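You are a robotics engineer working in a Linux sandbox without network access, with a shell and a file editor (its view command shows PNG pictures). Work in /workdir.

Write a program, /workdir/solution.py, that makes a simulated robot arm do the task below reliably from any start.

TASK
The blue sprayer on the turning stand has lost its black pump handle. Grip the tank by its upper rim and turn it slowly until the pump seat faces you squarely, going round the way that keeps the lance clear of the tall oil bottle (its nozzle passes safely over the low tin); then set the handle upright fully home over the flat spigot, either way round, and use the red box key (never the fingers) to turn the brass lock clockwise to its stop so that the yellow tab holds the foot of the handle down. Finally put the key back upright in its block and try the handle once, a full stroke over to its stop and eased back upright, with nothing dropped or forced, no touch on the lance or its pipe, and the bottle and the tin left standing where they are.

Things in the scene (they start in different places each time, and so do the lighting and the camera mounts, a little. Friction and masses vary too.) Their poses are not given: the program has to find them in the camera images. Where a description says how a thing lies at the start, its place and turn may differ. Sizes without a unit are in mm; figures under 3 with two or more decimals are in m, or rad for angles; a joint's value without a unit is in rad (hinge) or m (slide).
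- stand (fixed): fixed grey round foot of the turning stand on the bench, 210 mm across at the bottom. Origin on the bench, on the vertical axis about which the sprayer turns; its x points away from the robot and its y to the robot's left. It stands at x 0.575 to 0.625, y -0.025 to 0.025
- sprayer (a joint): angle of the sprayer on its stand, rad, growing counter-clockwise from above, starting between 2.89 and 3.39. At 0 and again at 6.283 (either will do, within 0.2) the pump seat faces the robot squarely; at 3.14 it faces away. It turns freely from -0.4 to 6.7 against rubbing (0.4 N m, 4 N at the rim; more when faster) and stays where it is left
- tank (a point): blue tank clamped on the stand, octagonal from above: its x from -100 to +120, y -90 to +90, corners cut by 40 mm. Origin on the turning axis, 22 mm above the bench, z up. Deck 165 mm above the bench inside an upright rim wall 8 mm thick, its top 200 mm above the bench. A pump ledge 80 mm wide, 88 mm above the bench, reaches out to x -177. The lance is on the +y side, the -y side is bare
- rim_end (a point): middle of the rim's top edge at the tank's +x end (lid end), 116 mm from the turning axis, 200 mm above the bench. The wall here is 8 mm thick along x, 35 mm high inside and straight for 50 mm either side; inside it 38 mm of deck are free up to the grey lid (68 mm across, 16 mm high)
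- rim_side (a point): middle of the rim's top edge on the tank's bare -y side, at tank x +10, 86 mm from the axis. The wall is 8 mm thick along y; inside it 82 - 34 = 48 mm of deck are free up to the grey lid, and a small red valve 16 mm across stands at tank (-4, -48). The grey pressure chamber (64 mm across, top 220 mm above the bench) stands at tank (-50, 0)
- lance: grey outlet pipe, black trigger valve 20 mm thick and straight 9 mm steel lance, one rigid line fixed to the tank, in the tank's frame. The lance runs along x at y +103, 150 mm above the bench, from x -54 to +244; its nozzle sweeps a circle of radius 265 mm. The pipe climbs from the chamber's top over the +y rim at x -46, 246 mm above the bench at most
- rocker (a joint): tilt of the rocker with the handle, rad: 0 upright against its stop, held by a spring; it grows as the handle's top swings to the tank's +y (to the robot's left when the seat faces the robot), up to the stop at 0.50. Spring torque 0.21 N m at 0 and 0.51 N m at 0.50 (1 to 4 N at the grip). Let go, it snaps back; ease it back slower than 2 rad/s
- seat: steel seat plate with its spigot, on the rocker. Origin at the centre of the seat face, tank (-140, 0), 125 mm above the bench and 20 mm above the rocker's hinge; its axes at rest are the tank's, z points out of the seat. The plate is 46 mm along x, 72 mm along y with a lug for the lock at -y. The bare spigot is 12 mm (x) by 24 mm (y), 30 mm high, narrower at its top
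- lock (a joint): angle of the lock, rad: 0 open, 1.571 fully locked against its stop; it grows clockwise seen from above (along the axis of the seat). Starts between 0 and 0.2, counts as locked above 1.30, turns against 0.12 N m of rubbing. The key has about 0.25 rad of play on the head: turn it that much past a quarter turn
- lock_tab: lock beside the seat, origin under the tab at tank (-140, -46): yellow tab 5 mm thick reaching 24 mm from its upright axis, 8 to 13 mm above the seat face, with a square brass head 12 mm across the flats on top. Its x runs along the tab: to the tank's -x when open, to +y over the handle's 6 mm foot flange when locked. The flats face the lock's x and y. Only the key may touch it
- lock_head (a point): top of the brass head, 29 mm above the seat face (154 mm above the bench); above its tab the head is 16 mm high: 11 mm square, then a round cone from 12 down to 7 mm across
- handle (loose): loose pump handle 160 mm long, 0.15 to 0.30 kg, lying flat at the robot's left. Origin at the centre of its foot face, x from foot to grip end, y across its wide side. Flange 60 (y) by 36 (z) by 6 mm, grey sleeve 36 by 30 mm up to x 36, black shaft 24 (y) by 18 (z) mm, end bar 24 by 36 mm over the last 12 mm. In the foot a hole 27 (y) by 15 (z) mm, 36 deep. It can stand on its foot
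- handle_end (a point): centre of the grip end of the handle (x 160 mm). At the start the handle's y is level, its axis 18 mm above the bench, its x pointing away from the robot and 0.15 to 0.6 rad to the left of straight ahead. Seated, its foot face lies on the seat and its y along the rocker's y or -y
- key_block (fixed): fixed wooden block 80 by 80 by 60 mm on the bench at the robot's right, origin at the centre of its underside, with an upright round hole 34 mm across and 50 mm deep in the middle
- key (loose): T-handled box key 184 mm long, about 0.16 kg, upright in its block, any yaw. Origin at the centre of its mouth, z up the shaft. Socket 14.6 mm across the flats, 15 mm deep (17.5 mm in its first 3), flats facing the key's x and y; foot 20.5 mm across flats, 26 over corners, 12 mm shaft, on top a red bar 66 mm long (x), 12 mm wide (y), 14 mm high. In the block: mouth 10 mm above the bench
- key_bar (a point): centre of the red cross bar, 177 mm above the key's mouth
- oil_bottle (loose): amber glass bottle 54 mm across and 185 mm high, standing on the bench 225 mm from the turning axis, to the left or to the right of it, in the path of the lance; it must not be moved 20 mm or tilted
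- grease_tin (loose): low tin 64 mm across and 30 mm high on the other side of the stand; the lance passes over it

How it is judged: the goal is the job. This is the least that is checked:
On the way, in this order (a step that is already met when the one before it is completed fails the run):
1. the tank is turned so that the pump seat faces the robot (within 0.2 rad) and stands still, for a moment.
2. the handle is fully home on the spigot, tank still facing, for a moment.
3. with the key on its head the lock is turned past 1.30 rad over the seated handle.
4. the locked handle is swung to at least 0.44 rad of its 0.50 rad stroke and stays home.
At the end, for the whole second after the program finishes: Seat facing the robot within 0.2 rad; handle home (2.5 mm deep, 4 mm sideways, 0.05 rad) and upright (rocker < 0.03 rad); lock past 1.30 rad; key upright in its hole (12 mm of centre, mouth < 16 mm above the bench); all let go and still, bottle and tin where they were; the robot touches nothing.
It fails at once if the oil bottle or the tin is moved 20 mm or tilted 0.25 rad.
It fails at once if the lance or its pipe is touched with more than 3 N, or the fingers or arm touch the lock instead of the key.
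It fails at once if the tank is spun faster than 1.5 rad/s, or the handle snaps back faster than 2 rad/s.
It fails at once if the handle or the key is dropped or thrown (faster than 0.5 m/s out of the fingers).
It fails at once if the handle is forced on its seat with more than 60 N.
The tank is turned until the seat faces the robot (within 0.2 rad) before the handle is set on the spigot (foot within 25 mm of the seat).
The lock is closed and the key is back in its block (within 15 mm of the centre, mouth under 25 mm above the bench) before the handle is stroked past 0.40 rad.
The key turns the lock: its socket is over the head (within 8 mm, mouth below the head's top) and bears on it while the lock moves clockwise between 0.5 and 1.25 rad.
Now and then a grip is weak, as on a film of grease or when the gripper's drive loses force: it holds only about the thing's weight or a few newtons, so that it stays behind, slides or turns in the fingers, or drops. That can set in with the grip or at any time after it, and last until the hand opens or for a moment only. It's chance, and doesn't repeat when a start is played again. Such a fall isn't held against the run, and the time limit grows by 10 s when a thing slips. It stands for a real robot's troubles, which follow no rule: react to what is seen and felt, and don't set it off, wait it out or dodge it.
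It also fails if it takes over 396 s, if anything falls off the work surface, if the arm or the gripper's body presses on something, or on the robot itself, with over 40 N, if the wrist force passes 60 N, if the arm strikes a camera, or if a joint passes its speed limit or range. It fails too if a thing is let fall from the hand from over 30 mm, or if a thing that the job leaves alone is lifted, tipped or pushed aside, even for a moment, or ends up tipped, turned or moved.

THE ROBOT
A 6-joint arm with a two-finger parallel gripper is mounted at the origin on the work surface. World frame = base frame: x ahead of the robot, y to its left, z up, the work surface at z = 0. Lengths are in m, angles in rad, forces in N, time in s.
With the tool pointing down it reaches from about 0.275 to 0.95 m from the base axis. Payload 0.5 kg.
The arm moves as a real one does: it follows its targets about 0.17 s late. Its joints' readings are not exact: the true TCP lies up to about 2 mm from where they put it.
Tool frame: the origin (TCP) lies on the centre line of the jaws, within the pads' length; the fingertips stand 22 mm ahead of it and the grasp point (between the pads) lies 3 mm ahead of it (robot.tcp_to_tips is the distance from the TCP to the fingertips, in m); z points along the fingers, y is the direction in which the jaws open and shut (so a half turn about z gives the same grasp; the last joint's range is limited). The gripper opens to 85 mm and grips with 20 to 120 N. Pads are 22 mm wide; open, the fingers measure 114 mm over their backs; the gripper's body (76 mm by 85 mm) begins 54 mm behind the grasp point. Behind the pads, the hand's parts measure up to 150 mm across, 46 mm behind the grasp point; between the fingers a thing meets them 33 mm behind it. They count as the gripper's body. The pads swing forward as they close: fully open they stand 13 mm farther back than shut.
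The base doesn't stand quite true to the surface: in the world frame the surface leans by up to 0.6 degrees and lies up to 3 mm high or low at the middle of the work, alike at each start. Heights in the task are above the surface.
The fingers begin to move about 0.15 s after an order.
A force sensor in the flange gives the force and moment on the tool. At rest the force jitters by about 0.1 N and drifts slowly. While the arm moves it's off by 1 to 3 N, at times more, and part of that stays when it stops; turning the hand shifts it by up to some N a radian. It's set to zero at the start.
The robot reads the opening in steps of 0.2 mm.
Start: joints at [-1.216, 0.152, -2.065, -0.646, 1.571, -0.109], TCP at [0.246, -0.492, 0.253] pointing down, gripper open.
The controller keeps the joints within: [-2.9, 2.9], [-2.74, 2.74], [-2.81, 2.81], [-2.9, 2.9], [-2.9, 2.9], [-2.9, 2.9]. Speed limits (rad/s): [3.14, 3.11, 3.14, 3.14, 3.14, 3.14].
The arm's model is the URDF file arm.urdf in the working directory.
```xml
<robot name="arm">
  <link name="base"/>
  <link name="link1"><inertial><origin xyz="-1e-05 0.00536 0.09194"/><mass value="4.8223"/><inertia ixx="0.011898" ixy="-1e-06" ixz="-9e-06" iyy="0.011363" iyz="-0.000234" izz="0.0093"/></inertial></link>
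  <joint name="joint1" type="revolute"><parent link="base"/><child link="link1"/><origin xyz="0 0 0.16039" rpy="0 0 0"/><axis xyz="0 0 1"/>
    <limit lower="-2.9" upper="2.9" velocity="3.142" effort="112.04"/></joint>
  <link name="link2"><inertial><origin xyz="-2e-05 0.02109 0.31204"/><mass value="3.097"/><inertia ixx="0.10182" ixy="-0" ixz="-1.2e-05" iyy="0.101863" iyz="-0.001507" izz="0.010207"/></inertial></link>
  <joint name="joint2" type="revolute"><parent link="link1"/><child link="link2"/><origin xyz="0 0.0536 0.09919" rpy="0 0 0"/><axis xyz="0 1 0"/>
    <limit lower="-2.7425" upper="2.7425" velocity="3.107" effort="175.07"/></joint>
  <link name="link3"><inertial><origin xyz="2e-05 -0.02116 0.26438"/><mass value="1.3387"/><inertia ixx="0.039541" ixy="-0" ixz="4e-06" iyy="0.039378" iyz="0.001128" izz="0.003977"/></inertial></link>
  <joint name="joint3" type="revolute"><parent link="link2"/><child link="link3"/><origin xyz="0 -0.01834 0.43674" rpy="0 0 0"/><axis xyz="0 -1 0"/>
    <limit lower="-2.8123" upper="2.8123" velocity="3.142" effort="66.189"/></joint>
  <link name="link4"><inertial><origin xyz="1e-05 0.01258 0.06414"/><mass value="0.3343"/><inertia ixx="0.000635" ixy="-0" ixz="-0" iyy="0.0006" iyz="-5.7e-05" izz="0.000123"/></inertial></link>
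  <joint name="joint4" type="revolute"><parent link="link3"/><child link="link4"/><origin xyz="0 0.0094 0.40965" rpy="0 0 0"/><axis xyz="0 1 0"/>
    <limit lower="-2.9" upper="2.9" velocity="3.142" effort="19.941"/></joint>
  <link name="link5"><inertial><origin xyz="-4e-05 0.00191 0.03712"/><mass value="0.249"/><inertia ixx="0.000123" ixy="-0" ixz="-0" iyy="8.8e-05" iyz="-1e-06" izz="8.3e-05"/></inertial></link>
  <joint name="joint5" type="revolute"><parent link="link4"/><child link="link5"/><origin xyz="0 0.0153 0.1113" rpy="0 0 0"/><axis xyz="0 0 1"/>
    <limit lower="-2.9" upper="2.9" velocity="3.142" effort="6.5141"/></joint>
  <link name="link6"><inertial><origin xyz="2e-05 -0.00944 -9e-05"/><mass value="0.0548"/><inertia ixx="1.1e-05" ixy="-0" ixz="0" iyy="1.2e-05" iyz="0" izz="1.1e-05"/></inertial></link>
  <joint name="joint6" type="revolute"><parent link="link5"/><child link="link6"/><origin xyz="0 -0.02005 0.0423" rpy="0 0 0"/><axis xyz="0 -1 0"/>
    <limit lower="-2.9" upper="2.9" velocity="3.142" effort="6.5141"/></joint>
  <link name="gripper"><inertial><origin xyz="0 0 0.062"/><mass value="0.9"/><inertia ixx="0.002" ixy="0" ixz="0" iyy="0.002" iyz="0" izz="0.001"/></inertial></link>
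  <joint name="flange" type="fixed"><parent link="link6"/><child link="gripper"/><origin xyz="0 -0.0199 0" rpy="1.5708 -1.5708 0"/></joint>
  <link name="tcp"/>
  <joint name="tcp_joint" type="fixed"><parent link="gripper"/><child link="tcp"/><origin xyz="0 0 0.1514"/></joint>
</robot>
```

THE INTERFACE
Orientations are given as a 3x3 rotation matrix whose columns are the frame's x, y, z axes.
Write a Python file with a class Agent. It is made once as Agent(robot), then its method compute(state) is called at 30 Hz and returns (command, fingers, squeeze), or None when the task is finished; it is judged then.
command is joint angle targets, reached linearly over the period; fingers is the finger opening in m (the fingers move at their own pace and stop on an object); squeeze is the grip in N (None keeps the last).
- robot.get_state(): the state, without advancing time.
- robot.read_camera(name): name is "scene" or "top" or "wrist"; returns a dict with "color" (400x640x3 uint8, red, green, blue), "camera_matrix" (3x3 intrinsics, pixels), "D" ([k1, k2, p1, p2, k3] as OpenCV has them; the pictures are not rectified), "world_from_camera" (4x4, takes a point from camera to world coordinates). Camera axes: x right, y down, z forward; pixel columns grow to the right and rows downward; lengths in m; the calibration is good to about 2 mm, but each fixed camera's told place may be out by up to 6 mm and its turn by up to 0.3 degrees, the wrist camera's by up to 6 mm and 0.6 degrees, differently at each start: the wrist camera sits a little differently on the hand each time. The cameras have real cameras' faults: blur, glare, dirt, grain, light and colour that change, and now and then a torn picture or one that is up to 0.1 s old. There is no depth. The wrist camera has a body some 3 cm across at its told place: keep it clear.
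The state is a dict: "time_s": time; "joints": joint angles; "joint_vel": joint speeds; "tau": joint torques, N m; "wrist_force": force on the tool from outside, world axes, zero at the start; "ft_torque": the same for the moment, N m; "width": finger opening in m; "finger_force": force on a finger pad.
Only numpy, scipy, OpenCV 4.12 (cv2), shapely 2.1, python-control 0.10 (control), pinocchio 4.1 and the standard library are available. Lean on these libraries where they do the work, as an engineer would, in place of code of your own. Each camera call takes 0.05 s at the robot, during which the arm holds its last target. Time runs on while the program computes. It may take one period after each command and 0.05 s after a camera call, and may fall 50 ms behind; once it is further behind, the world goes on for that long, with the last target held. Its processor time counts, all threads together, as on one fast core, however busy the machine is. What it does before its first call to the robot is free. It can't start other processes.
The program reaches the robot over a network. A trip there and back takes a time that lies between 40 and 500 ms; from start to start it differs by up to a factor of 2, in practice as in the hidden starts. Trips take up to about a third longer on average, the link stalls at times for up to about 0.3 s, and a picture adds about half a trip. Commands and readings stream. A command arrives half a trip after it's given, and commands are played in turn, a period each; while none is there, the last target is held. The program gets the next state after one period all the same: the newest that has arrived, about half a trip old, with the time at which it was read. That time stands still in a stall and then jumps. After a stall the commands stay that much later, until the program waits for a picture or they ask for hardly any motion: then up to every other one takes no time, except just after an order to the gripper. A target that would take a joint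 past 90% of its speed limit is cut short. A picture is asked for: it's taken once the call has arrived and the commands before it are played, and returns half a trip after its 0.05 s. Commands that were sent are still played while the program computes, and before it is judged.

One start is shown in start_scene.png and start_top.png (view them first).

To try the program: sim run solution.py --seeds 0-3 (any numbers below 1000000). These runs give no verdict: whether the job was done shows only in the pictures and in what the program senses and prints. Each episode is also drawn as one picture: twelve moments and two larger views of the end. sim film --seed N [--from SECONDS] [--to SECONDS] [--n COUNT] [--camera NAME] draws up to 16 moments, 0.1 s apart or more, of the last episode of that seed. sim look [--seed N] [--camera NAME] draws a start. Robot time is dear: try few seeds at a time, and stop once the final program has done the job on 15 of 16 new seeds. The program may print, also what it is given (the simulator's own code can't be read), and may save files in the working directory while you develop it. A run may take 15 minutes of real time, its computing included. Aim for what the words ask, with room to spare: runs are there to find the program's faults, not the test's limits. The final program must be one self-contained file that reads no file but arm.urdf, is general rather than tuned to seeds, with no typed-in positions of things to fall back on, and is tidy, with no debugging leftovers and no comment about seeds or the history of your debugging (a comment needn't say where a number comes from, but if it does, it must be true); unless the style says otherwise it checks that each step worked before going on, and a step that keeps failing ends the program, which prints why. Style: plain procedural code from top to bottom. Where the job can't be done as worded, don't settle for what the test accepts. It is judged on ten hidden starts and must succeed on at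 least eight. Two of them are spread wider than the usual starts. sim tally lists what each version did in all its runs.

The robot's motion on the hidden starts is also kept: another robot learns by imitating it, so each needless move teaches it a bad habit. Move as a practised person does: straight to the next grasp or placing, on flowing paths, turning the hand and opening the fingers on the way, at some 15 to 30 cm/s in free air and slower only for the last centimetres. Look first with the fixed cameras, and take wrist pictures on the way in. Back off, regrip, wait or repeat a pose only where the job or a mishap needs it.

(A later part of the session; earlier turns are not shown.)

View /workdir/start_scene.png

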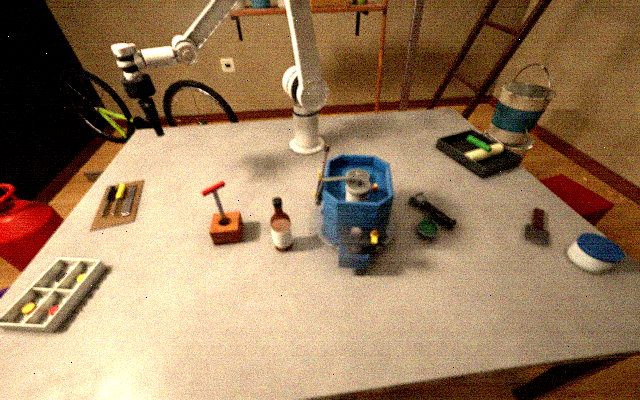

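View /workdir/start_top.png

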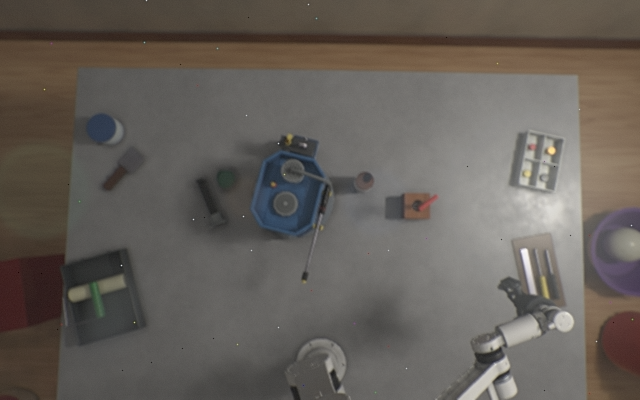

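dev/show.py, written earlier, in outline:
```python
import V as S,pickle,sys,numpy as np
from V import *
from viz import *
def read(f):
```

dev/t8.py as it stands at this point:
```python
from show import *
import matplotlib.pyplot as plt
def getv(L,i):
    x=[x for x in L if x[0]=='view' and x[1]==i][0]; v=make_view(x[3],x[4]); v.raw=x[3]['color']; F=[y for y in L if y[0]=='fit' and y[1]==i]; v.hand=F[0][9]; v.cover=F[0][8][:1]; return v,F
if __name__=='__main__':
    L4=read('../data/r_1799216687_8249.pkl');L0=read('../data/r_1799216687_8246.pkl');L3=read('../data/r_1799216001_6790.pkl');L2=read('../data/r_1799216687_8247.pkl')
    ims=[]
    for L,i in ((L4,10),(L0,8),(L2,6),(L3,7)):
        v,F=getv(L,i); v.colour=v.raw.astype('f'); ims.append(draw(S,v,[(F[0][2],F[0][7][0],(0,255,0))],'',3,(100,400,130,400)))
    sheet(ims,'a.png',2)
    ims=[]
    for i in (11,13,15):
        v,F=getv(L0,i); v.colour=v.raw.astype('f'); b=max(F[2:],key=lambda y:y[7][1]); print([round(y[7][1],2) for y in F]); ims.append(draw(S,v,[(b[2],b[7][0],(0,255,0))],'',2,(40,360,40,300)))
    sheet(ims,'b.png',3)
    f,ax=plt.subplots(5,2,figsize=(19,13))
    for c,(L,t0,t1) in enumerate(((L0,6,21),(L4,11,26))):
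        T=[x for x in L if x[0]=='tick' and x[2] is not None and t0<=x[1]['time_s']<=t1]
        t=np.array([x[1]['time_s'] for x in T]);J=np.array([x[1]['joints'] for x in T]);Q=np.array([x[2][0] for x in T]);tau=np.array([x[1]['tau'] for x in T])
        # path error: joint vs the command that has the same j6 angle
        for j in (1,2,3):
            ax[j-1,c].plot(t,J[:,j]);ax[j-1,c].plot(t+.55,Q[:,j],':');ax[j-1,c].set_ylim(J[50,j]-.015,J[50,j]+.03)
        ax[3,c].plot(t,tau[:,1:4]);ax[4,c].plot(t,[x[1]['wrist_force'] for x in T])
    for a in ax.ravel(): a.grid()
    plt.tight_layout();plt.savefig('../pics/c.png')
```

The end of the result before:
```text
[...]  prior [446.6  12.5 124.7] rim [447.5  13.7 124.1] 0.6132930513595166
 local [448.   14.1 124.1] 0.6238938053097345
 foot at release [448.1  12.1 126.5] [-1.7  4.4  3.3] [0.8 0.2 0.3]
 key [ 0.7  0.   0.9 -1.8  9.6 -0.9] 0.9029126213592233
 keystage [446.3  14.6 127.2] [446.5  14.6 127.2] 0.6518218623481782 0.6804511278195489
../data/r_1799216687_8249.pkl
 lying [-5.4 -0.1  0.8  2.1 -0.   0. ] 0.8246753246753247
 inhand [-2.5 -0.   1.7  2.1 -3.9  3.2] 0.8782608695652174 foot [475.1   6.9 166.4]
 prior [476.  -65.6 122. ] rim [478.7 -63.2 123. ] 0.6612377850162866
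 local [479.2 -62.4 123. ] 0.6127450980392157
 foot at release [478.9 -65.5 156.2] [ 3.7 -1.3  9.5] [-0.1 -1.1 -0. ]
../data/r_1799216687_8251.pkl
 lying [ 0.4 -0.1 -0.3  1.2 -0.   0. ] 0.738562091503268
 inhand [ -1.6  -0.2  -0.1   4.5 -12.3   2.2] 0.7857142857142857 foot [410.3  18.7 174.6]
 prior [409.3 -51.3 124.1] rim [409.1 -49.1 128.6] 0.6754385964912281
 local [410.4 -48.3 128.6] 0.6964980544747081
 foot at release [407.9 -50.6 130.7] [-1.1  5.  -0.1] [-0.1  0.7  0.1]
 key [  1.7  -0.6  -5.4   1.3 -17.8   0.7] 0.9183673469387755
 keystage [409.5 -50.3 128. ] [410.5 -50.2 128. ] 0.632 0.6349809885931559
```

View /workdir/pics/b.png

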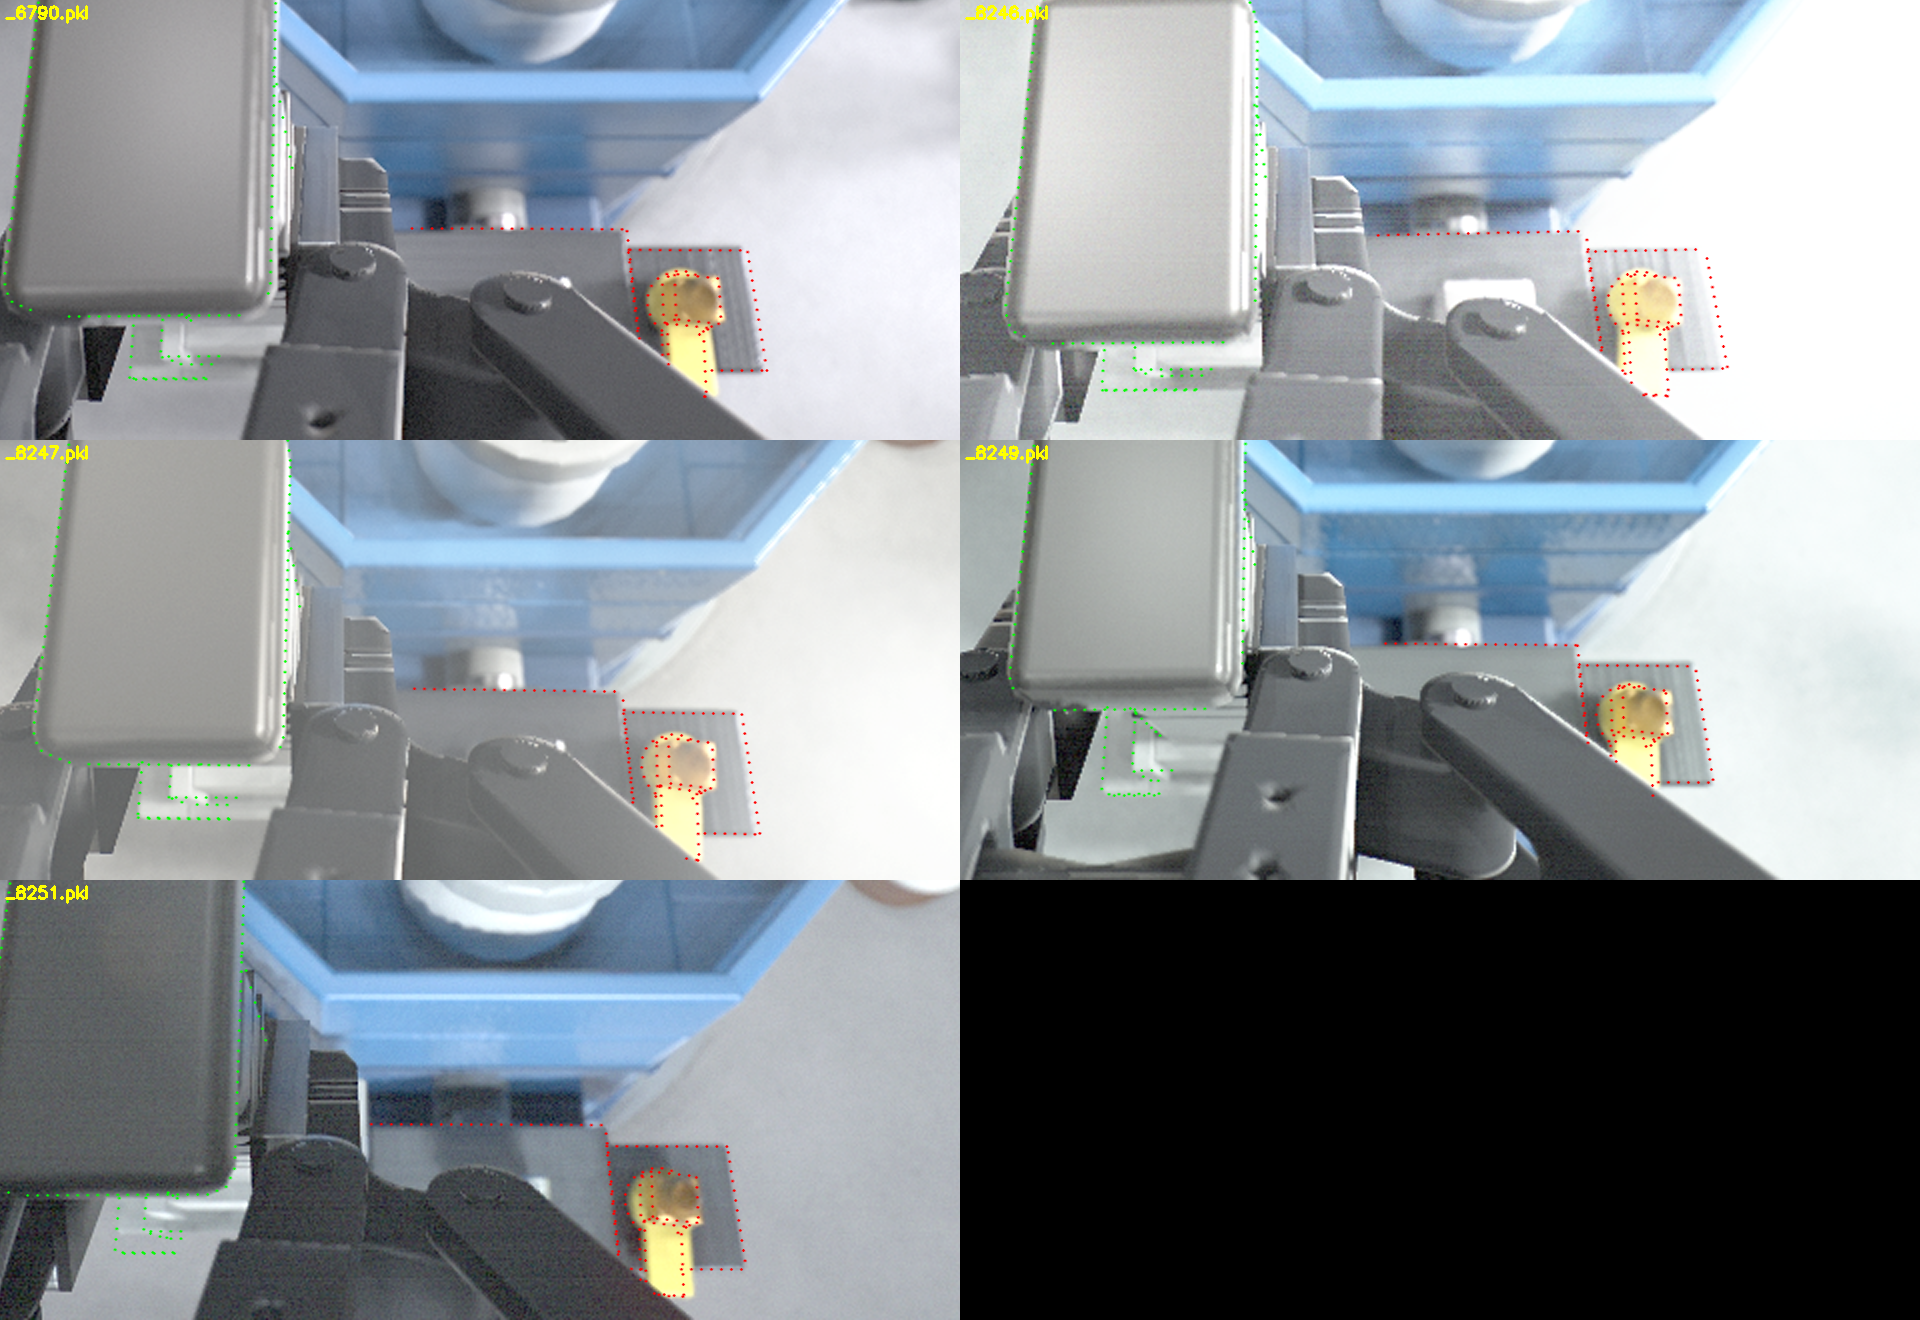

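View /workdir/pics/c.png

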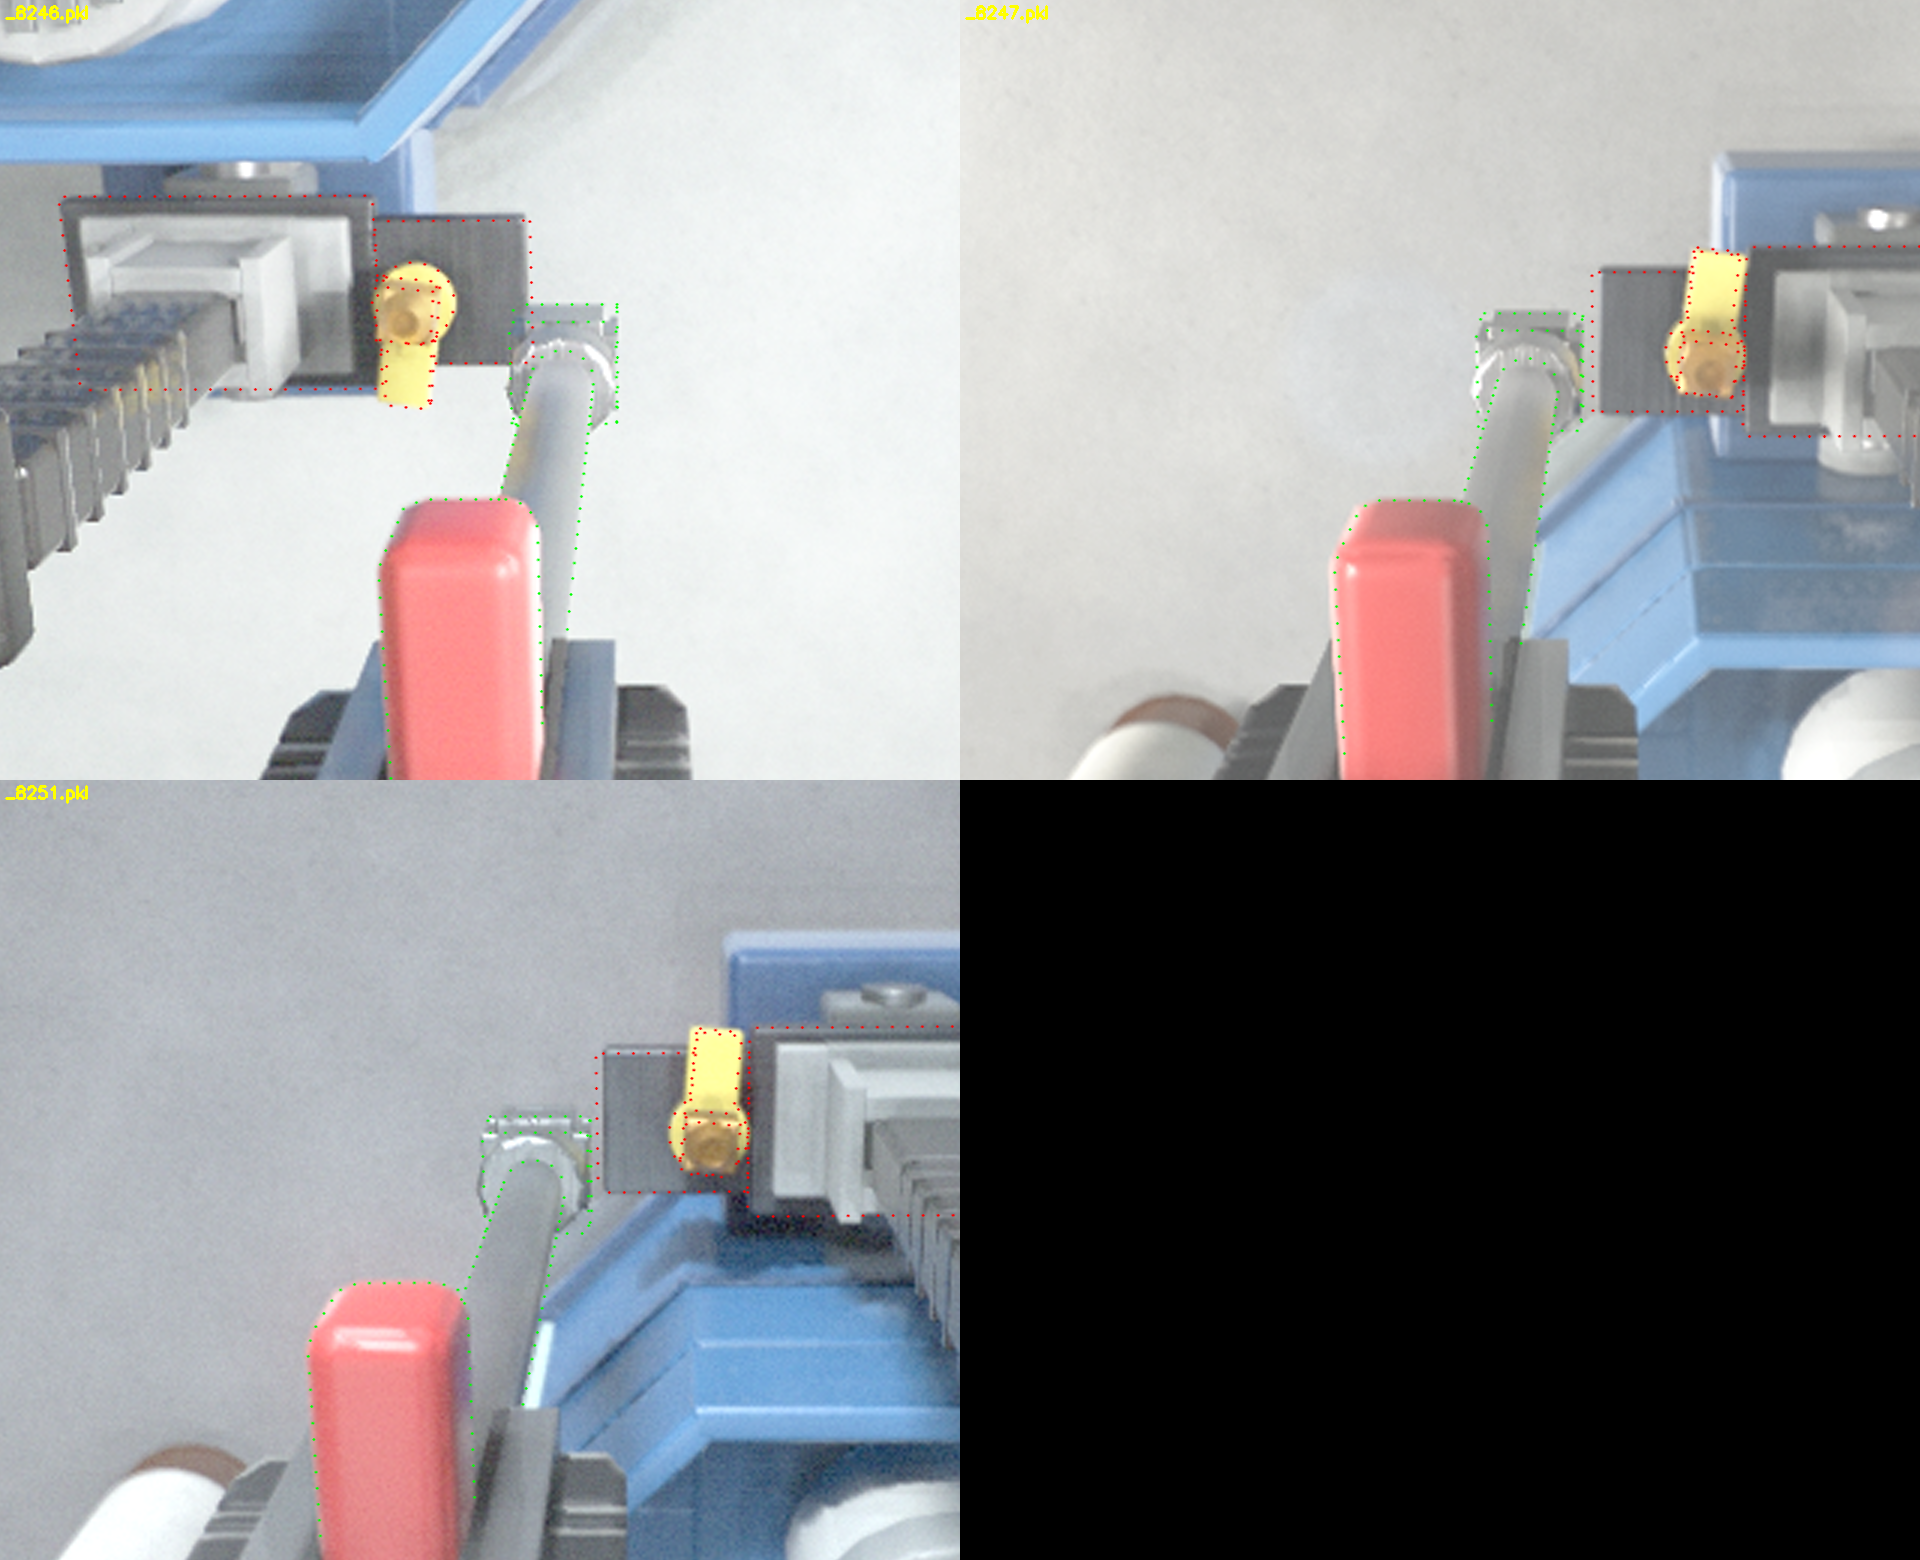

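```bash
cd /workdir/dev; cat base0.py > probe2.py; cat >> probe2.py <<'E'
NAME='p2'
def job(a):
    a.q=np.array(a.state['joints']); a.pose=fk(a.q)
    yield from glide(a,(frame(.42,-.2,.36,yaw=-1.5),.25),(frame(.42,-.2,.30,yaw=-1.5),.1)); yield from hold(a,1)
    for amp,T in ((-.008,.7),(.008,.7),(-.003,1),(-.01,2),(.02,.4),(-.02,.2)):
        q0=a.q.copy()
        for s in np.linspace(0,1,int(T*30)):
            a.q=q0+amp*s*np.array([1,1,1,1,1,1]); yield from step(a)
        yield from hold(a,1)
    yield from glide(a,(frame(.42,-.2,.26,yaw=-1.5),.1)); yield from hold(a,.7)
    for s in np.linspace(0,3,90):
        yield from step(a,frame(.42+.003*np.sin(s*4),-.2+.003*(1-np.cos(s*4)),.26,yaw=-1.5))
    yield from hold(a,1)
E
cd ..; sim run dev/probe2.py --seeds 1; cd dev; python -c "
from show import *
import matplotlib.pyplot as plt
log,_=pickle.load(open('../data/p2.pkl','rb'))
t=np.array([s['time_s'] for s,q,f in log]);J=np.array([s['joints'] for s,q,f in log]);Q=np.array([q for s,q,f in log]);tau=np.array([s['tau']-pin.computeGeneralizedGravity(MODEL,DATA,s['joints']) for s,q,f in log])
f,ax=plt.subplots(4,2,figsize=(20,13)); k=(t>3)&(t<15.5)
for j in range(4): ax[j,0].plot(t[k],1e3*(J[k,j]-Q[k,j][0]));ax[j,0].plot(t[k]+.4,1e3*(Q[k,j]-Q[k,j][0]),':');ax[j,0].plot(t[k],tau[k,j],'k');ax[j,0].grid()
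k=t>15.5;A=np.array([hand_pose(q)[:3,3] for q in J[k]])*1e3;B=np.array([hand_pose(q)[:3,3] for q in Q[k]])*1e3
for j in range(3): ax[j,1].plot(t[k],A[:,j]);ax[j,1].plot(t[k]+.4,B[:,j],':');ax[j,1].grid()
ax[2,1].set_ylim(255,265);ax[3,1].plot(t[k],tau[k])
plt.tight_layout();plt.savefig('../pics/c.png')"
```

View /workdir/pics/c.png

```text
seed 1: ran (21.89 s)
  peaks (forces smoothed over 0.04 s; joint_speed as a share of its limit): {'wrist_N': 1.08, 'joint_speed': 0.24}
seed 1 drawn, picture: /workdir/pics/film_19_1.png
1 run
```

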